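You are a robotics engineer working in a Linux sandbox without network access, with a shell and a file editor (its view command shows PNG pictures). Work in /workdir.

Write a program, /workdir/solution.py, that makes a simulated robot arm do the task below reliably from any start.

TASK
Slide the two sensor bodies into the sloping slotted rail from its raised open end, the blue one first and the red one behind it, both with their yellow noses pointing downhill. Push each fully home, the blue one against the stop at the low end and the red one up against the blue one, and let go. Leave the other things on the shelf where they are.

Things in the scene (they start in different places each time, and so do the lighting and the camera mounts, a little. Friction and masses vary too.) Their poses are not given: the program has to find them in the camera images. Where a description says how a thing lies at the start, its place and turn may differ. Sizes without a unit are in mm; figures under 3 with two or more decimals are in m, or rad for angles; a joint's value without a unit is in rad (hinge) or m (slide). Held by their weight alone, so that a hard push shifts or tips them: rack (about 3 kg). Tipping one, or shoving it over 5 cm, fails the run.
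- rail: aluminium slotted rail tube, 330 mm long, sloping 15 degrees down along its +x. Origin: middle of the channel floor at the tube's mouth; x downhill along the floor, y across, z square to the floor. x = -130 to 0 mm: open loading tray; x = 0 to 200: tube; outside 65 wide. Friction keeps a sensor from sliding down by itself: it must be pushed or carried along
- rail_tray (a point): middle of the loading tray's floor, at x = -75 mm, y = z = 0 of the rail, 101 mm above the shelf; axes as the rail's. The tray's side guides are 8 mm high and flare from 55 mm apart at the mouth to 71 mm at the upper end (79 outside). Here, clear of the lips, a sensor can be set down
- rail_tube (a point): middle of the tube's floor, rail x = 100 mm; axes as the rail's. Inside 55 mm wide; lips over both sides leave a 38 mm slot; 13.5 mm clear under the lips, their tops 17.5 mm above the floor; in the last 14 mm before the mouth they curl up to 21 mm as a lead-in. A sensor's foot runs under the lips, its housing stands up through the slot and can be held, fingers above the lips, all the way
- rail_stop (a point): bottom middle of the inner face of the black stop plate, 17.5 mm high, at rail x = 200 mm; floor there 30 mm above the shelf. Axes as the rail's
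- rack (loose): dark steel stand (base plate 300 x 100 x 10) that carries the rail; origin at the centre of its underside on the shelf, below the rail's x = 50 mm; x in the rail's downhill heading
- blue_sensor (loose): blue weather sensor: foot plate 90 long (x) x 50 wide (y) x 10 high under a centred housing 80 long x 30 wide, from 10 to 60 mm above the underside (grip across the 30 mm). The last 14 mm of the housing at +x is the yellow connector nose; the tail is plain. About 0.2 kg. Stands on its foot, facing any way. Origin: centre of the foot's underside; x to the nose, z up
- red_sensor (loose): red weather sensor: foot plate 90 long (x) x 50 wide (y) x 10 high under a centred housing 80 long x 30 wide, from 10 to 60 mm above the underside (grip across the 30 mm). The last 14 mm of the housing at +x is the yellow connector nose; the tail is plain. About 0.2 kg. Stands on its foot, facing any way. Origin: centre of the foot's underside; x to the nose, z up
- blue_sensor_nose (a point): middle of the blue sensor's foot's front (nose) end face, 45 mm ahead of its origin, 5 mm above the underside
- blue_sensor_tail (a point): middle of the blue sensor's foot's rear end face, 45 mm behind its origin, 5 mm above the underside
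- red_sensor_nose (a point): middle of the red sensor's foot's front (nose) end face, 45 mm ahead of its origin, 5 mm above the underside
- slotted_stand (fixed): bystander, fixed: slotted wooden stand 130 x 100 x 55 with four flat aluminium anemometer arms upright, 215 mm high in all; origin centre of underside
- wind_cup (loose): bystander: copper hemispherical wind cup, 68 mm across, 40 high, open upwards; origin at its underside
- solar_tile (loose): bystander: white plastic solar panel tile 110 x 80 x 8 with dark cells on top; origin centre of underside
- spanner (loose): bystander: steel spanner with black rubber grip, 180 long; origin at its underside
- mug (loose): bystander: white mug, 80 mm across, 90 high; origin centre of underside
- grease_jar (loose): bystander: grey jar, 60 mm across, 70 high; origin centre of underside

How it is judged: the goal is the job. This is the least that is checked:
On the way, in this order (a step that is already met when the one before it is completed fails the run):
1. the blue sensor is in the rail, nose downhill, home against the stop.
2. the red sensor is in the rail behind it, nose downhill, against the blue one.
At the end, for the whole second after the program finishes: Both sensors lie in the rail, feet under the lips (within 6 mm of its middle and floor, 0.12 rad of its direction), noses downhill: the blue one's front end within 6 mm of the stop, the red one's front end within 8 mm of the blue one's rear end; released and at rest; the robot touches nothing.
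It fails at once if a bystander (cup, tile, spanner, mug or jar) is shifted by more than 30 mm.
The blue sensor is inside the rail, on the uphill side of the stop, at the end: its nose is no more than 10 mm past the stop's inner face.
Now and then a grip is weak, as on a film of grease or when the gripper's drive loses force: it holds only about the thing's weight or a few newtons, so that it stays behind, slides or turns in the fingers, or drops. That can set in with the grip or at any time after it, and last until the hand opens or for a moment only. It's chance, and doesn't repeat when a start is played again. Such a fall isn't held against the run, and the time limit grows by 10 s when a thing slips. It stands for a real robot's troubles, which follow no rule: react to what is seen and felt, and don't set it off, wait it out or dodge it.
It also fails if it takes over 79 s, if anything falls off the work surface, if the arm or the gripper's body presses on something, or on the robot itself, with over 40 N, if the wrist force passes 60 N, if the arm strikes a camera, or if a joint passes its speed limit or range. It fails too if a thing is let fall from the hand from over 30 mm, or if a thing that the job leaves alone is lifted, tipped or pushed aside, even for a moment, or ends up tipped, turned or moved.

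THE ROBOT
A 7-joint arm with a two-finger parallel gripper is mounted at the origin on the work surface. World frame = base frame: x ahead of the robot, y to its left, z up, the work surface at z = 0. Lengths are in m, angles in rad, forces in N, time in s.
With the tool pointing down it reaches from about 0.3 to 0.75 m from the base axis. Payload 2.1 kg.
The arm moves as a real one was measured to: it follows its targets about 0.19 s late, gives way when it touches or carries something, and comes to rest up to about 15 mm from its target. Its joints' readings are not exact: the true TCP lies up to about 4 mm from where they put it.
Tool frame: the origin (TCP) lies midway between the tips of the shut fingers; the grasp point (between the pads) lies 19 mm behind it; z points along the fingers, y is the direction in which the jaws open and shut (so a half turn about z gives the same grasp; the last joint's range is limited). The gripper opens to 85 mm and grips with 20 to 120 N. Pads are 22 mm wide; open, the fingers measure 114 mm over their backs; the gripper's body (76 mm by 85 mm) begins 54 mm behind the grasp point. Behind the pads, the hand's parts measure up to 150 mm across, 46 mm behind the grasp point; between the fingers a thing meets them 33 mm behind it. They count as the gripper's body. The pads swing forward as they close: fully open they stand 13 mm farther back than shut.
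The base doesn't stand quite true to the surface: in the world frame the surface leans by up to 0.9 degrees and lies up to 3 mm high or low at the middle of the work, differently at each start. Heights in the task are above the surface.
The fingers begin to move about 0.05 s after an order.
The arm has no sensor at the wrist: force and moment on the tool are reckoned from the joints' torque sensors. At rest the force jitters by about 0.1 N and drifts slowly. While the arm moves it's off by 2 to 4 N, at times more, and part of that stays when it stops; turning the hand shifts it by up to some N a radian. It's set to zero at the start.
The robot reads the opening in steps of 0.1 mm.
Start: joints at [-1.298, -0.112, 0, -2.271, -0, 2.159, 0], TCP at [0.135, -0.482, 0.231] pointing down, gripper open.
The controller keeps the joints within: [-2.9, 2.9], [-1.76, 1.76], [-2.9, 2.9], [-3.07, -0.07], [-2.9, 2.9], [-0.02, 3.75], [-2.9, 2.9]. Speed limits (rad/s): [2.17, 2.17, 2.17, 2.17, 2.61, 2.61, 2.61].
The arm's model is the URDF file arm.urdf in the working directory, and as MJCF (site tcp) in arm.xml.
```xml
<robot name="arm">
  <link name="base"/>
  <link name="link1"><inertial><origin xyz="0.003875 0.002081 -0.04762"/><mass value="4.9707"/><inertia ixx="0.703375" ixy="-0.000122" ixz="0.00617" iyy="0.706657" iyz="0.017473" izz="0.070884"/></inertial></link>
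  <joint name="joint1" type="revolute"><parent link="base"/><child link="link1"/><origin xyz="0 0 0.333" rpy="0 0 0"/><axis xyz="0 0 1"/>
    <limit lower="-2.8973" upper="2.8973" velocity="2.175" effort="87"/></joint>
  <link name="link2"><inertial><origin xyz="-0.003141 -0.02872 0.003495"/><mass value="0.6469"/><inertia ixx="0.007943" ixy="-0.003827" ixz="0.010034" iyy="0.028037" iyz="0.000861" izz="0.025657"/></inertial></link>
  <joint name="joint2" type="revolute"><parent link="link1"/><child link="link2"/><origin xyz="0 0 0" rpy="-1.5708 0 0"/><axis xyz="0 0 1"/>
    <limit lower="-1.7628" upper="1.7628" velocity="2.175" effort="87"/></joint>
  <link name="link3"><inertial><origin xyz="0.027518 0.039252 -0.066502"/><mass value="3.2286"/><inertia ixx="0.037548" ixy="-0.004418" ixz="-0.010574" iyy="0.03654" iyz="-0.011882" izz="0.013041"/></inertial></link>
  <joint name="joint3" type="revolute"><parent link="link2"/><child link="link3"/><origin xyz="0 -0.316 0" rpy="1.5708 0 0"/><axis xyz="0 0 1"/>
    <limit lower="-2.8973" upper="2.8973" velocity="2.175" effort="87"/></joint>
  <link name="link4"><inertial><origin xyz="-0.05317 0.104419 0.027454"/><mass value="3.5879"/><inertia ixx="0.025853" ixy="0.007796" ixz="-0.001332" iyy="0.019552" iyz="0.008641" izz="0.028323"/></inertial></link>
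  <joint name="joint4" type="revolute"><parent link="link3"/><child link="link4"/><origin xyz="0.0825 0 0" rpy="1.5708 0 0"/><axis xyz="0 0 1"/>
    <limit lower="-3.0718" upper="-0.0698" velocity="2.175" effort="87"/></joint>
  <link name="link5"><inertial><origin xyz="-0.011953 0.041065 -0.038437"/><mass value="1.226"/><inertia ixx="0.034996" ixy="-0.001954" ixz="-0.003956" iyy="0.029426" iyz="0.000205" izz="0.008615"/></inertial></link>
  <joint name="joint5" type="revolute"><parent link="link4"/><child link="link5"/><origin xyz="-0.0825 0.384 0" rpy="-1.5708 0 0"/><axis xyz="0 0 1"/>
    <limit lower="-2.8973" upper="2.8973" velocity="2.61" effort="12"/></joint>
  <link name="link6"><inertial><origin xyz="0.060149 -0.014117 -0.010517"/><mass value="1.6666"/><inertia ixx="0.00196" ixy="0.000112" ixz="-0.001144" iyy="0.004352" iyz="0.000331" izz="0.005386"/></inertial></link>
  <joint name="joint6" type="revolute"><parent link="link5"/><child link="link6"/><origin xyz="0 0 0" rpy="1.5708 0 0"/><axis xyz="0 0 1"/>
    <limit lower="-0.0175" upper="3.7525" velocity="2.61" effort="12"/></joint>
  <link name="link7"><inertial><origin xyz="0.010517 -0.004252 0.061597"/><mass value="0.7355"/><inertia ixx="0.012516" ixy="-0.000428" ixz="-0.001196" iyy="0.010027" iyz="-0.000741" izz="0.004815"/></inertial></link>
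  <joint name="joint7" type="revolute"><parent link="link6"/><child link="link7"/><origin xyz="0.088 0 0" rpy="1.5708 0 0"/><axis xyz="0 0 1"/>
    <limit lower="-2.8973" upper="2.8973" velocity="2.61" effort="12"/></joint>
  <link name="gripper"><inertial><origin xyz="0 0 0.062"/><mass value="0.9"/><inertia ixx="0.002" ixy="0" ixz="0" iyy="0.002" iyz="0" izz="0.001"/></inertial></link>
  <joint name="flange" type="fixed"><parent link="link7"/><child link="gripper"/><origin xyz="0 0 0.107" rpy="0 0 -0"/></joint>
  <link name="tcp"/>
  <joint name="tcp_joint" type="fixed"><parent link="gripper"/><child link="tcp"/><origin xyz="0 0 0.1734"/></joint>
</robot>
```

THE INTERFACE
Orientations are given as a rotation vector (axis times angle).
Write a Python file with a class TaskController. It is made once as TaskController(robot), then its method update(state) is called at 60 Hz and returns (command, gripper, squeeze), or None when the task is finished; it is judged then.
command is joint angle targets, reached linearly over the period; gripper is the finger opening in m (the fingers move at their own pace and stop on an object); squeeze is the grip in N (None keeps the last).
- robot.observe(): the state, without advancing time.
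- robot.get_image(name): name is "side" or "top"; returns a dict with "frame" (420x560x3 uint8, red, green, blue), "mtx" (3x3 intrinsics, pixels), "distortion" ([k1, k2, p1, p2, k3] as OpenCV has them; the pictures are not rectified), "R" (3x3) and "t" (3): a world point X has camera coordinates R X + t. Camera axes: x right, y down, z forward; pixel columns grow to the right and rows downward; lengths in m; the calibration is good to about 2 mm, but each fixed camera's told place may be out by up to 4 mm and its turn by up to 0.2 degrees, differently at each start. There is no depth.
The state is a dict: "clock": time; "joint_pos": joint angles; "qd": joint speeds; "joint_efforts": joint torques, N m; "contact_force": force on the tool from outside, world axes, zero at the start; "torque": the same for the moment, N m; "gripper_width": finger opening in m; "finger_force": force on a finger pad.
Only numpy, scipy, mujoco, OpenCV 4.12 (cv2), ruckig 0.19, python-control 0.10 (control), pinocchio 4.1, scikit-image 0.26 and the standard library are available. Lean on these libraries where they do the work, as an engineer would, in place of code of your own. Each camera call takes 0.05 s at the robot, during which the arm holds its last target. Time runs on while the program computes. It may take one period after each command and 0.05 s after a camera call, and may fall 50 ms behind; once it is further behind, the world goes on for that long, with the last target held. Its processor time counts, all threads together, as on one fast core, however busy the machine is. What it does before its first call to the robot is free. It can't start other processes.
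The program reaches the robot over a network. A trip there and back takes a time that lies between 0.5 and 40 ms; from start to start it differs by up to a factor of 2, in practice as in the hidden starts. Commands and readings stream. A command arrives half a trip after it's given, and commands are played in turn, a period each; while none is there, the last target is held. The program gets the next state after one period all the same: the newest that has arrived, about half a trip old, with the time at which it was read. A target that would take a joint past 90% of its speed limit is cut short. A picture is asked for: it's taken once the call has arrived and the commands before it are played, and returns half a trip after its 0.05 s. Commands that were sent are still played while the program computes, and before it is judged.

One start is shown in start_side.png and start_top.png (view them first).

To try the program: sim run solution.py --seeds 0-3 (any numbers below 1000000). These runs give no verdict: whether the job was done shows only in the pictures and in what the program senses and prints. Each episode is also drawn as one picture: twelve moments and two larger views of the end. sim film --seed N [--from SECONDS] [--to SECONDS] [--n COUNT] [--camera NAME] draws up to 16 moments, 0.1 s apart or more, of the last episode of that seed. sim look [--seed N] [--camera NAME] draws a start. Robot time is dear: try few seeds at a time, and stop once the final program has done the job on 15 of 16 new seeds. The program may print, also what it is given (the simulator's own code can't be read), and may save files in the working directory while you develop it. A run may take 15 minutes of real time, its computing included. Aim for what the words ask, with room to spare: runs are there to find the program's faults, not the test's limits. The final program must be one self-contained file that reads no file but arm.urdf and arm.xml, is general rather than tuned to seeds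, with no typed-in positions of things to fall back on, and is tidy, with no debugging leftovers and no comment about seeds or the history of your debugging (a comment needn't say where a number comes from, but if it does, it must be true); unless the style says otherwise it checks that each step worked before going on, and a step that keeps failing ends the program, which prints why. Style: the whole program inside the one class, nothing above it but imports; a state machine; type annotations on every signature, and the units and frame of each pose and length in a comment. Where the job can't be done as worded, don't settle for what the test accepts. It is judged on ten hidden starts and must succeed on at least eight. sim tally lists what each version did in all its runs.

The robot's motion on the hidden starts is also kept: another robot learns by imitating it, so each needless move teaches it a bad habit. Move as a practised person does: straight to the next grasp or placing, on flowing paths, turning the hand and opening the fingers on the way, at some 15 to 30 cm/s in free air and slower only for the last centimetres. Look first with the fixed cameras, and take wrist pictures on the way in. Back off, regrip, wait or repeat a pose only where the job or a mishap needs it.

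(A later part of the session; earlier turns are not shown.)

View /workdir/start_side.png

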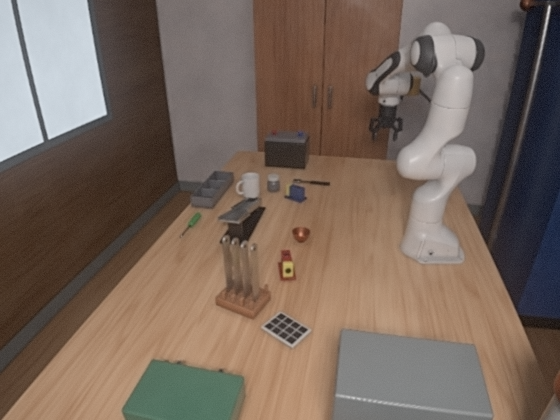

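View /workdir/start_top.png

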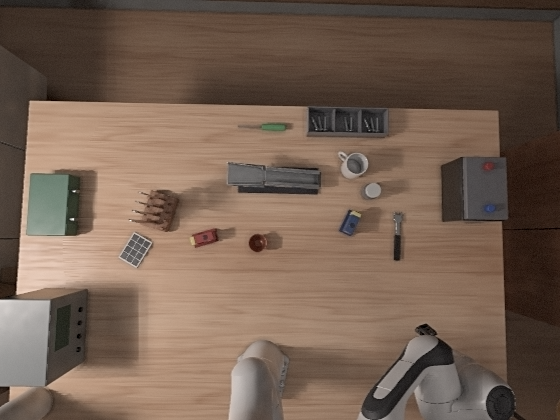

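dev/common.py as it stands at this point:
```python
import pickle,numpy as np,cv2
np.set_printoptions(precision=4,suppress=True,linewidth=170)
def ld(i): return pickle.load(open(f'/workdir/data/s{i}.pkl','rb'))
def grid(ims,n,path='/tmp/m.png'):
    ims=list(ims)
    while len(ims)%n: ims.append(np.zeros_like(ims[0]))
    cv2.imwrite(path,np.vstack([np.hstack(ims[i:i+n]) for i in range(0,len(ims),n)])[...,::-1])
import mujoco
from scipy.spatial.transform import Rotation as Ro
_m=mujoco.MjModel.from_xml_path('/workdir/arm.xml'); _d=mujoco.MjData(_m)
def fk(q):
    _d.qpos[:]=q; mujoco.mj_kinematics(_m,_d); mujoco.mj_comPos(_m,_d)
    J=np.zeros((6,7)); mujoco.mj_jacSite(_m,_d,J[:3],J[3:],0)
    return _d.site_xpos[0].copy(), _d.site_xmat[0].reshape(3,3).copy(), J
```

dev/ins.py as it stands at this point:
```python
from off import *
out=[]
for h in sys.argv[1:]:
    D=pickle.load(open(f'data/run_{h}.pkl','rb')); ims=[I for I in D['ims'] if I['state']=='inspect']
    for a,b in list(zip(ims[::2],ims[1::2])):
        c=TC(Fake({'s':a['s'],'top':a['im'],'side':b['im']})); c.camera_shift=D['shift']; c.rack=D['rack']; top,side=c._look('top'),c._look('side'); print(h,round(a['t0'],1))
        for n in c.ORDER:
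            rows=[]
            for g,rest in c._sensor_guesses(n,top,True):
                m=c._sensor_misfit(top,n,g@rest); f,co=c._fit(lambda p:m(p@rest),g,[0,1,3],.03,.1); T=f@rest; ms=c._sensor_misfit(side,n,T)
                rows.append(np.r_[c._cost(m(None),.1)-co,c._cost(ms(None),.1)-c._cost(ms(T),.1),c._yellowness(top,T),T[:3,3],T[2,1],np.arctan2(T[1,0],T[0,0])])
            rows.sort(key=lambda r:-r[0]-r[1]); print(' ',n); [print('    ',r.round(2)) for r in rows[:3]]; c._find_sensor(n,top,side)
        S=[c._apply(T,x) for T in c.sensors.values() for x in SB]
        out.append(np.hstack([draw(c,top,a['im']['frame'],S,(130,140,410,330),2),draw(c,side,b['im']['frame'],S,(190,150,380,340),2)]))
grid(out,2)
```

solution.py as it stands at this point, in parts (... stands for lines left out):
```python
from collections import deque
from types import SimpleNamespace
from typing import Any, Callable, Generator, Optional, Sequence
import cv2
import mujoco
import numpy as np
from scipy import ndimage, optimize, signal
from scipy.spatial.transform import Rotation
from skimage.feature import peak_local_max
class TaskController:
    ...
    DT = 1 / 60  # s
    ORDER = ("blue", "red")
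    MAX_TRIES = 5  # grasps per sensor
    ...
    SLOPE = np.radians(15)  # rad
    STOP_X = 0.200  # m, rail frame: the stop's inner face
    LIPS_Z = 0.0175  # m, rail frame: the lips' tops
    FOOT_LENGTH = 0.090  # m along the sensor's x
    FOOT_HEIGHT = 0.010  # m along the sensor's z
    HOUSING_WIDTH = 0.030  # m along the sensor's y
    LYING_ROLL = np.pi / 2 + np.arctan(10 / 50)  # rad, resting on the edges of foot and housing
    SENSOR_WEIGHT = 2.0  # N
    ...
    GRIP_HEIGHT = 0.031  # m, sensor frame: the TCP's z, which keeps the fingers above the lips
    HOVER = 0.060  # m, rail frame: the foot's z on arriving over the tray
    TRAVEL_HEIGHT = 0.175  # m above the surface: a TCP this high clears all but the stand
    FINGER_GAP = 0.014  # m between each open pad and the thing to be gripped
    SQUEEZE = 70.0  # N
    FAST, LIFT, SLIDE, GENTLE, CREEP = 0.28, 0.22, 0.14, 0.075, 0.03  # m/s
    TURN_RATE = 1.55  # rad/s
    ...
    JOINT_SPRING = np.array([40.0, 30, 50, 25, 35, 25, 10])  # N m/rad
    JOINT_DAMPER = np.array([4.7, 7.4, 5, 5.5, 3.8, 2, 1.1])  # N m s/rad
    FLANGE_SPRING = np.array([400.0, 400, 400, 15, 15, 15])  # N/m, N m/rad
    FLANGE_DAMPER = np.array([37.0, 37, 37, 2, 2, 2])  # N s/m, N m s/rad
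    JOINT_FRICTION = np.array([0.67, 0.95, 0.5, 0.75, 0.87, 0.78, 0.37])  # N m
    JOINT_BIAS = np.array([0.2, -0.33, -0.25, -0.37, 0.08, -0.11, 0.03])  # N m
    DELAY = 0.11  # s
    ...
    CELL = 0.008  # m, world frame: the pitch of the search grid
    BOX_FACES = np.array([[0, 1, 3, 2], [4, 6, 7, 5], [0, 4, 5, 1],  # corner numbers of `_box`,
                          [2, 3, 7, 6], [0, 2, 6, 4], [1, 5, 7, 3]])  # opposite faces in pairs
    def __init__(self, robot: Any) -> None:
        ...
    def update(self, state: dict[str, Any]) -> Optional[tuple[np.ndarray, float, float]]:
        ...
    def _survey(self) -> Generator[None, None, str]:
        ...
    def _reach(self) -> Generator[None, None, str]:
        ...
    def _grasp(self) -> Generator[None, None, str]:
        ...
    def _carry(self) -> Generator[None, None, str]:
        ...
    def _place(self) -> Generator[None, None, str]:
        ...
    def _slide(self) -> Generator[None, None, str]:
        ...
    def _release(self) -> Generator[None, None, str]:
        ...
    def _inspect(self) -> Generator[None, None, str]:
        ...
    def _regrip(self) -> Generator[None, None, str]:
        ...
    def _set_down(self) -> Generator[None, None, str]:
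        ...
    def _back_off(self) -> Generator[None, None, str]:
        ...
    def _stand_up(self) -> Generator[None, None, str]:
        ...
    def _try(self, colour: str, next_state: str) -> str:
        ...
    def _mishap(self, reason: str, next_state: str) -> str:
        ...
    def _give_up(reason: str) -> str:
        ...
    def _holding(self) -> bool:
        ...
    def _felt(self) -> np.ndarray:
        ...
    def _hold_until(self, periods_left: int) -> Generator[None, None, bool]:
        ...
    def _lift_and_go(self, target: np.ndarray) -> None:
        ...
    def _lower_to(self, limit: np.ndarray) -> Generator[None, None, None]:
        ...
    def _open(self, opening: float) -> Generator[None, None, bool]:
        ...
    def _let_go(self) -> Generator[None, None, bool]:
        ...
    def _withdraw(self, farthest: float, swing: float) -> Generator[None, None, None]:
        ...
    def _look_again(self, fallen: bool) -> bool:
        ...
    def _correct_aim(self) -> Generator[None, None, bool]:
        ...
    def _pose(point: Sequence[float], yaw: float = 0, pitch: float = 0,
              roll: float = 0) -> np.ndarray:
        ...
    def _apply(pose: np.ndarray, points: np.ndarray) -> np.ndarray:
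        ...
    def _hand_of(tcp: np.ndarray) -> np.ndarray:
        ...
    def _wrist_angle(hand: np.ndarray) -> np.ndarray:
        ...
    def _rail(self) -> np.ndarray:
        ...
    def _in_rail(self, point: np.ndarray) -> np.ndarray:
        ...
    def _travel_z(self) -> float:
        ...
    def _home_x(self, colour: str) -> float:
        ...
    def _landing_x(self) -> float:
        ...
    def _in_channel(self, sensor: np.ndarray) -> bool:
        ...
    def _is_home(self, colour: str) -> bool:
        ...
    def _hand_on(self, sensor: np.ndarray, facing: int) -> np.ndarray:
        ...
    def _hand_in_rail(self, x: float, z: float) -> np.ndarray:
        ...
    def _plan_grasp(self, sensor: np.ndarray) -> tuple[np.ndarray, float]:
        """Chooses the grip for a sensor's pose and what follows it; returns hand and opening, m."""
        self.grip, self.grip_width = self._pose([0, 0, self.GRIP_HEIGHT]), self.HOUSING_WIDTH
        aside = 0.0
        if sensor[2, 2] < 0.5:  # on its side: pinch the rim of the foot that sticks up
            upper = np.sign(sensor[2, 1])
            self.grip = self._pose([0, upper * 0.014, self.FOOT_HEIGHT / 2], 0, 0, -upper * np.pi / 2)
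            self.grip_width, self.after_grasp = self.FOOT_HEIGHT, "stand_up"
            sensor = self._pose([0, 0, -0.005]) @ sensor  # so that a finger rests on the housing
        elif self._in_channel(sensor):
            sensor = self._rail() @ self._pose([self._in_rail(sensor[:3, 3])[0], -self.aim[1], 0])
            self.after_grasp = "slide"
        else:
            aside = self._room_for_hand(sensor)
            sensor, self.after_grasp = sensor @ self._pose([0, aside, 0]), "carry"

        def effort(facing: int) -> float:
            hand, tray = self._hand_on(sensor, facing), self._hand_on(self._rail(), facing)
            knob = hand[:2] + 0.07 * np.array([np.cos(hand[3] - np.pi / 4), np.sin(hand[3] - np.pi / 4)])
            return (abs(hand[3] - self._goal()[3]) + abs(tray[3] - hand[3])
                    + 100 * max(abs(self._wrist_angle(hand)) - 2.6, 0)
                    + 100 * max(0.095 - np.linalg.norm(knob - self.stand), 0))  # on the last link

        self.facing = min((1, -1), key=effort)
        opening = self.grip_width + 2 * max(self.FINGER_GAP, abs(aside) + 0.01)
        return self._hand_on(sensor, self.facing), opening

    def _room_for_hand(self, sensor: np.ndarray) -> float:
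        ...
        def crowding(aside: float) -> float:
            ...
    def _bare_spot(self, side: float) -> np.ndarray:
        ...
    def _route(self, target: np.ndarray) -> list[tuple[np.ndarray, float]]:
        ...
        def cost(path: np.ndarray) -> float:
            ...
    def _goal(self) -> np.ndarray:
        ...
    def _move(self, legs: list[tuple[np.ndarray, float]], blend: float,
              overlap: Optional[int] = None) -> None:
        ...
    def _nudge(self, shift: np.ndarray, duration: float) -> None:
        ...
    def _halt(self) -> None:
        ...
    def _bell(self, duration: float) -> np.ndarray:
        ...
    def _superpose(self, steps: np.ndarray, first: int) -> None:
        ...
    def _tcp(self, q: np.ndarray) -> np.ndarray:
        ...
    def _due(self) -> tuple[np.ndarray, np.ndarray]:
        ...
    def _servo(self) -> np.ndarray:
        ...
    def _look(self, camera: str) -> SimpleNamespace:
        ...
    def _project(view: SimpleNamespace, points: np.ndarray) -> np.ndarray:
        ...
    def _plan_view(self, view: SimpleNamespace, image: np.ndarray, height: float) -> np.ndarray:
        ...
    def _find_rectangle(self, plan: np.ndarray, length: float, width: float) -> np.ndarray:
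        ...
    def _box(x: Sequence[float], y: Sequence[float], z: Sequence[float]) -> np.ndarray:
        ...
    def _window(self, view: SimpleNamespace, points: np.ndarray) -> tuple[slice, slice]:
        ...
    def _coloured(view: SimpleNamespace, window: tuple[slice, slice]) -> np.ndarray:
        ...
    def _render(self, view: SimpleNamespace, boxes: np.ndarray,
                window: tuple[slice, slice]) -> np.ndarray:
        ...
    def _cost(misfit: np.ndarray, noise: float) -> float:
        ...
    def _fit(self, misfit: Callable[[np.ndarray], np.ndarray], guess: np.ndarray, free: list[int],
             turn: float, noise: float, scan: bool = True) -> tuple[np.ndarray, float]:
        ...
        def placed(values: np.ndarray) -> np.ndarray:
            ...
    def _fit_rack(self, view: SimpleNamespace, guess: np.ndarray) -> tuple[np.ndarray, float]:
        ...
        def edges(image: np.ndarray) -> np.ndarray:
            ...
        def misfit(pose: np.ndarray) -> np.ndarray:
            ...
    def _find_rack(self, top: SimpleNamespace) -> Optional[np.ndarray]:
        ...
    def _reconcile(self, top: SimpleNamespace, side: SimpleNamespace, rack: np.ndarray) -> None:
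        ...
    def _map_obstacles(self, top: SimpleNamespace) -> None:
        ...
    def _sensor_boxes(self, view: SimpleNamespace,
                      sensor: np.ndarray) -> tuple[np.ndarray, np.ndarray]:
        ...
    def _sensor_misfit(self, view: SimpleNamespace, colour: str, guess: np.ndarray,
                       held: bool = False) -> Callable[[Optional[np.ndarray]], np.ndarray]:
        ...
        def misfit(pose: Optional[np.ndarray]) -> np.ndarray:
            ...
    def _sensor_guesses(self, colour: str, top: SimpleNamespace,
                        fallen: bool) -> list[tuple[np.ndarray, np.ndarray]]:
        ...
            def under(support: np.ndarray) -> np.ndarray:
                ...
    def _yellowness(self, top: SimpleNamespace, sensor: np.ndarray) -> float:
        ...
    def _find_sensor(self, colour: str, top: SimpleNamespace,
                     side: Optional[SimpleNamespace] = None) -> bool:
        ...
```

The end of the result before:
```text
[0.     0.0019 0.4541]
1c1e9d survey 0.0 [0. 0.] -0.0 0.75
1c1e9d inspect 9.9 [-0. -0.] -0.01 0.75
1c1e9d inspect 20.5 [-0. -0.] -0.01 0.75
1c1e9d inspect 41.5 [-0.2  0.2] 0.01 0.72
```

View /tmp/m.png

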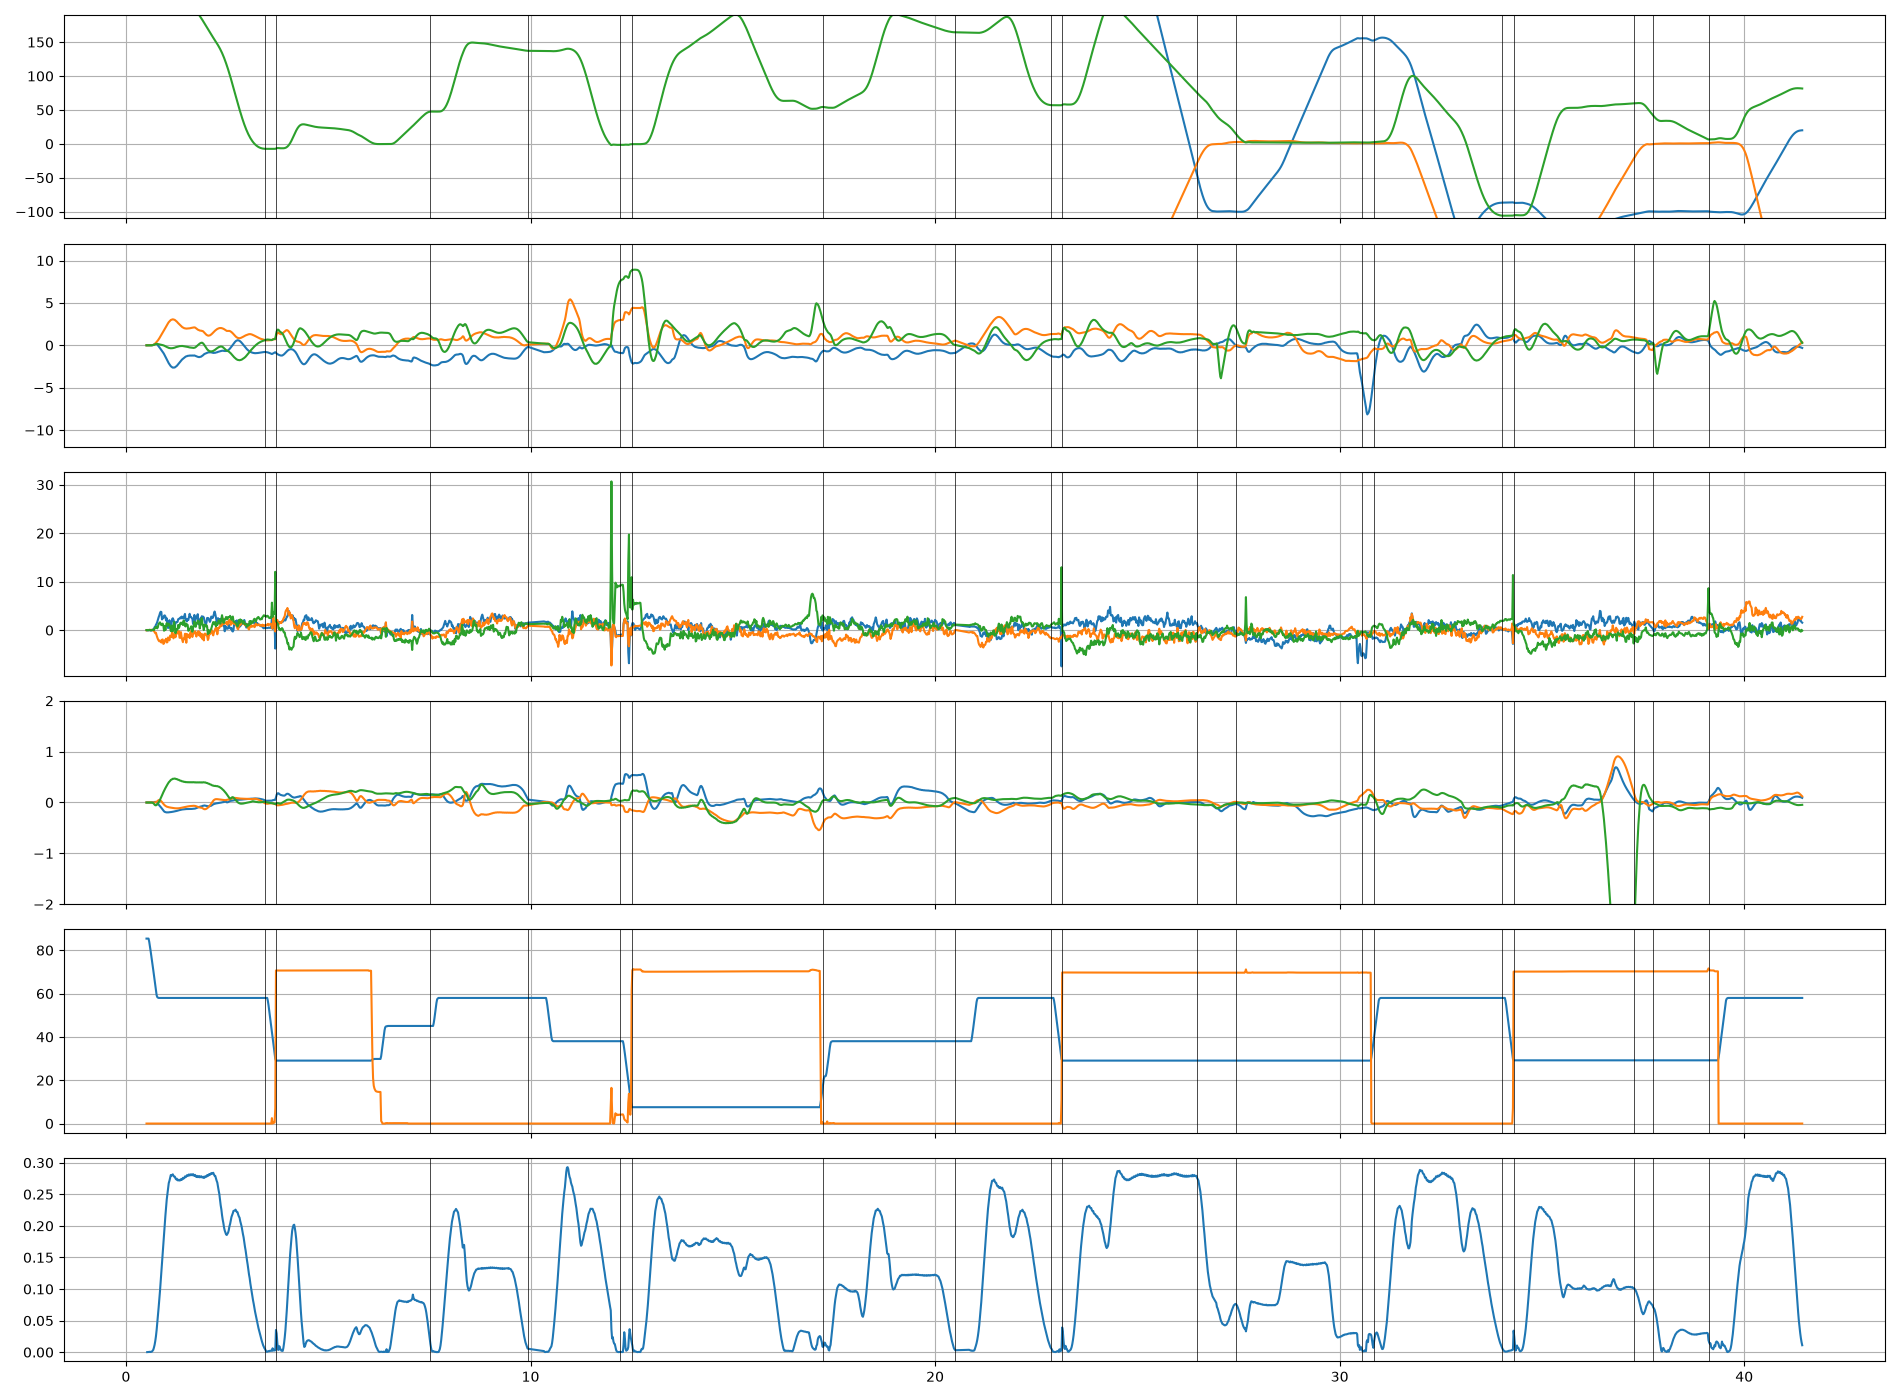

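```bash
cd /workdir/dev && OMP_NUM_THREADS=1 python -c "
from common import *
D=pickle.load(open('/workdir/data/run_1c1e9d.pkl','rb'))
for r in D['log'][::8]:
    if 33.8<r['s']['clock']<38.2: print(round(r['s']['clock'],2),r['state'],r['q'][6].round(3),r['out'][0][6].round(3),r['s']['joint_pos'][6].round(3),r['s']['qd'][6].round(2),r['hand'].round(3))
"
```

```text
33.93 reach 2.346 2.338 2.345 -0.0 [ 0.42   0.212  0.031 -1.528 -0.209  0.   ]
34.07 grasp 2.344 2.326 2.345 0.0 [ 0.42   0.212  0.031 -1.528 -0.209  0.   ]
34.2 grasp 2.343 2.325 2.345 -0.0 [ 0.42   0.212  0.031 -1.528 -0.209  0.   ]
34.33 carry 2.342 2.321 2.345 -0.0 [ 0.42   0.212  0.031 -1.528 -0.209  0.   ]
34.47 carry 2.339 2.306 2.344 -0.01 [ 0.42   0.212  0.033 -1.528 -0.209  0.   ]
34.6 carry 2.326 2.285 2.338 -0.08 [ 0.42   0.212  0.044 -1.528 -0.209  0.   ]
34.73 carry 2.303 2.257 2.322 -0.16 [ 0.42   0.212  0.066 -1.528 -0.209  0.   ]
34.87 carry 2.276 2.232 2.297 -0.21 [ 0.42   0.212  0.095 -1.528 -0.209  0.   ]
35.0 carry 2.252 2.211 2.27 -0.19 [ 0.42   0.212  0.124 -1.528 -0.209  0.   ]
35.13 carry 2.23 2.185 2.247 -0.16 [ 0.421  0.212  0.153 -1.526 -0.209 -0.   ]
35.27 carry 2.186 2.106 2.224 -0.22 [ 0.423  0.211  0.178 -1.497 -0.21  -0.   ]
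35.4 carry 2.085 1.95 2.172 -0.61 [ 0.429  0.209  0.192 -1.398 -0.212 -0.   ]
35.53 carry 1.924 1.747 2.057 -1.11 [ 0.441  0.206  0.195 -1.233 -0.215 -0.   ]
35.67 carry 1.736 1.55 1.888 -1.38 [ 0.453  0.202  0.195 -1.046 -0.218 -0.   ]
35.8 carry 1.539 1.345 1.698 -1.46 [ 0.466  0.198  0.195 -0.856 -0.221 -0.   ]
35.93 carry 1.33 1.112 1.499 -1.54 [ 0.479  0.194  0.195 -0.666 -0.225 -0.   ]
36.07 carry 1.106 0.872 1.288 -1.63 [ 0.492  0.191  0.195 -0.476 -0.228 -0.   ]
36.2 carry 0.864 0.614 1.061 -1.77 [ 0.505  0.187  0.195 -0.285 -0.231 -0.   ]
36.33 carry 0.603 0.335 0.816 -1.92 [ 0.518  0.183  0.195 -0.093 -0.235 -0.   ]
36.47 carry 0.321 0.039 0.554 -1.99 [ 0.531  0.179  0.195  0.099 -0.238 -0.   ]
36.6 carry 0.027 -0.269 0.288 -2.0 [ 0.545  0.175  0.195  0.292 -0.242 -0.   ]
36.73 carry -0.271 -0.567 0.02 -2.02 [ 0.558  0.171  0.195  0.485 -0.245 -0.   ]
36.87 carry -0.558 -0.839 -0.25 -2.03 [ 0.571  0.167  0.195  0.679 -0.249 -0.   ]
37.0 carry -0.825 -1.087 -0.52 -2.02 [ 0.584  0.163  0.195  0.873 -0.252 -0.   ]
37.13 carry -1.068 -1.308 -0.789 -2.02 [ 0.597  0.159  0.195  1.068 -0.255 -0.   ]
37.27 place -1.275 -1.462 -1.058 -2.02 [ 0.61   0.155  0.195  1.25  -0.259 -0.   ]
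37.4 place -1.408 -1.504 -1.3 -1.42 [ 0.618  0.153  0.193  1.374 -0.261 -0.   ]
37.53 place -1.458 -1.491 -1.428 -0.53 [ 0.622  0.154  0.185  1.422 -0.262 -0.   ]
37.73 set_down -1.465 -1.487 -1.465 -0.01 [ 0.623  0.157  0.175  1.427 -0.262 -0.   ]
37.87 set_down -1.467 -1.478 -1.466 -0.0 [ 0.623  0.158  0.17   1.427 -0.262 -0.   ]
38.0 set_down -1.467 -1.47 -1.466 0.0 [ 0.623  0.158  0.17   1.427 -0.262 -0.   ]
38.13 set_down -1.467 -1.481 -1.466 -0.0 [ 0.623  0.159  0.167  1.427 -0.262 -0.   ]
```

```bash
cd /workdir && sed -i 's/self._pose(\[0, 0, -0.005\]) @ sensor/self._pose([0, 0, -0.003]) @ sensor/' solution.py && echo "high:blue lag:red" > dev/fault.txt && sim run dev/fault.py --seeds 12; echo "aim:blue topR:red" > dev/fault.txt && sim run dev/fault.py --seeds 23
```

```text
seed 12: ran (21.06 s, 0.99 s of it while the program computed)
  peaks (forces smoothed over 0.04 s; joint_speed as a share of its limit): {'wrist_N': 8.56, 'joint_speed': 0.47}
  printed:
    6.4 s, blue sensor: it has shifted in the fingers.
    Both sensors are home.
    43f9c9 survey@0.0 reach@0.5 grasp@3.0 carry@3.3 place@5.9 aim[ -6.6 -18.4]! set_down@6.4 inspect@7.5 reach@9.8 grasp@12.7 carry@13.0 place@14.4 aim[-4.6 -4.4] slide@15.4 release@17.5 inspect@17.8 done@19.5
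    blue [ 0.2  0.5 -0. ] red [-0.6  2.3  0. ] 
seed 12 drawn, picture: /workdir/pics/film_50_12.png
1 run
seed 23: ran (47.78 s, 2.12 s of it while the program computed)
  peaks (forces smoothed over 0.04 s; joint_speed as a share of its limit): {'wrist_N': 21.48, 'joint_speed': 0.69}
  printed:
    33.5 s, red sensor: the hand met something on its way.
    Both sensors are home.
    481d4c survey@0.0 reach@0.6 grasp@3.8 carry@4.1 place@6.3 aim[ 1.6 -0.8] slide@7.3 release@10.0 reach@10.3 grasp@13.5 carry@13.8 inspect@17.6 reach@20.0 grasp@22.6 stand_up@22.9 inspect@27.9 reach@31.2 inspect@33.5 reach@35.6 grasp@38.2 carry@38.4 place@41.3 aim[ 0.4 -6.5] slide@42.2 release@44.2 inspect@44.5 done@46.1
    blue [-1.3  1.   0. ] red [-2.4 -0.4  0. ] 
seed 23 drawn, picture: /workdir/pics/film_51_23.png
1 run
```

View /workdir/pics/film_50_12.png

View /workdir/pics/film_51_23.png

```bash
cd /workdir/dev && sim tally | tail -4; OMP_NUM_THREADS=1 python ins.py 481d4c
```

View /tmp/m.png

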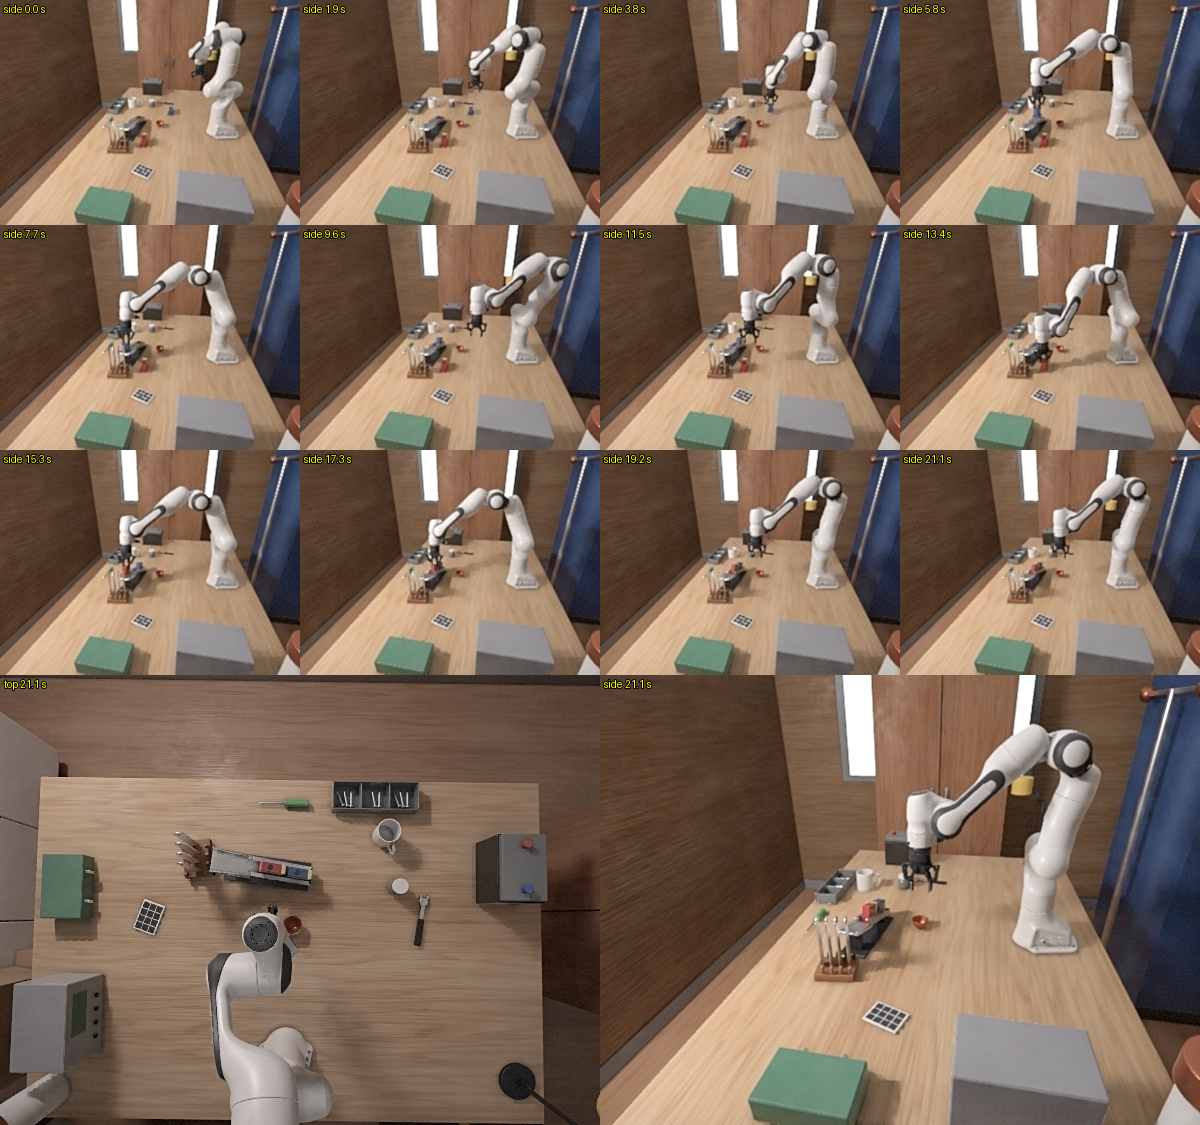

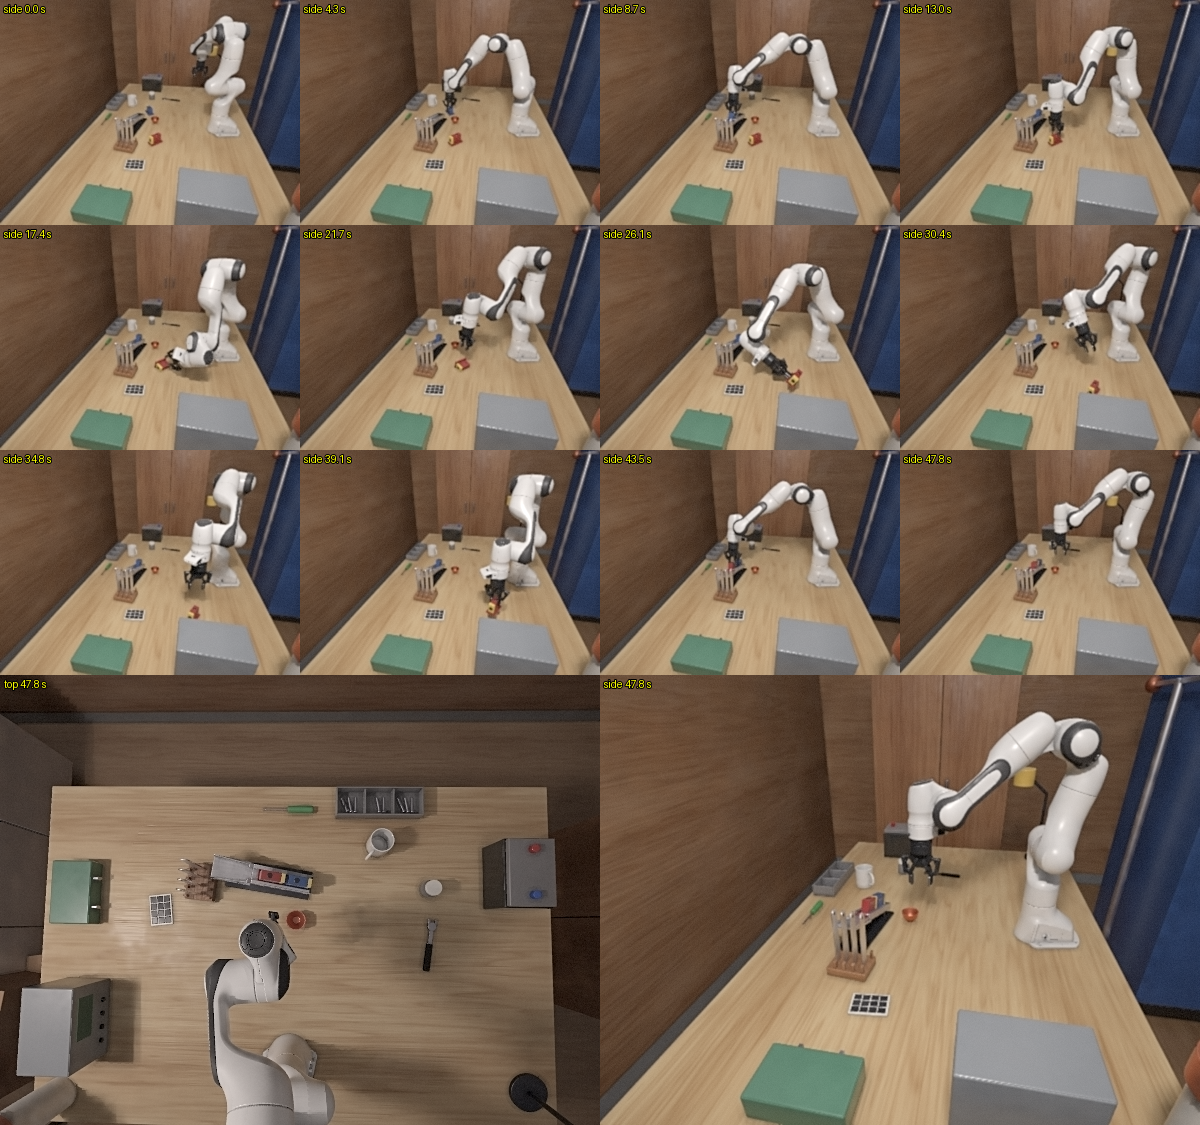

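```text
version 5, dev/fault.py: 3 runs, on seeds 10,13,19; peak wrist force 10 N, highest fall 134 mm, largest shift of a thing to be left alone 0 mm
version 6, dev/fault.py: 2 runs, on seeds 10,19; peak wrist force 11 N, highest fall 31 mm, largest shift of a thing to be left alone 0 mm
version 7, dev/fault.py: 4 runs, on seeds 10,12,23; peak wrist force 22 N, highest fall 1 mm, largest shift of a thing to be left alone 0 mm
The program as it stands hasn't run.
481d4c 20.0
  blue
     [44.16 81.26  1.61  0.63 -0.03  0.07  0.95 -1.69]
     [44.12 80.44  1.58  0.63 -0.03  0.07  0.94 -1.65]
     [50.84 72.05  1.78  0.59 -0.02  0.04  0.   -1.72]
  red
     [312.02 304.02   1.82   0.39   0.21   0.03  -0.98   0.8 ]
     [312.02 302.86   1.82   0.39   0.21   0.03  -0.98   0.8 ]
     [280.9  294.47   0.4    0.38   0.2    0.03   0.98  -2.27]
481d4c 31.2
  blue
     [43.44 79.38  1.65  0.63 -0.03  0.07  0.95 -1.68]
     [43.44 78.37  1.6   0.63 -0.03  0.07  0.94 -1.65]
     [49.73 70.57  1.77  0.59 -0.02  0.04  0.   -1.72]
  red
     [211.38 117.18   0.41   0.49  -0.03   0.03   0.98  -1.78]
     [215.   112.87   0.37   0.43  -0.04   0.03  -0.98  -1.3 ]
     [211.48  96.     0.67   0.43  -0.02   0.03   0.98   1.79]
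481d4c 35.6
  blue
     [42.33 72.82  1.66  0.63 -0.03  0.07  0.94 -1.68]
     [42.37 72.08  1.58  0.63 -0.03  0.07  0.94 -1.65]
     [48.73 65.01  1.72  0.59 -0.02  0.04  0.   -1.72]
  red
     [248.73 189.54   1.7    0.17   0.43   0.     0.     1.09]
     [248.73 189.36   1.7    0.17   0.43   0.     0.     1.09]
     [216.94 192.32   0.08   0.17   0.41   0.     0.    -2.11]
```

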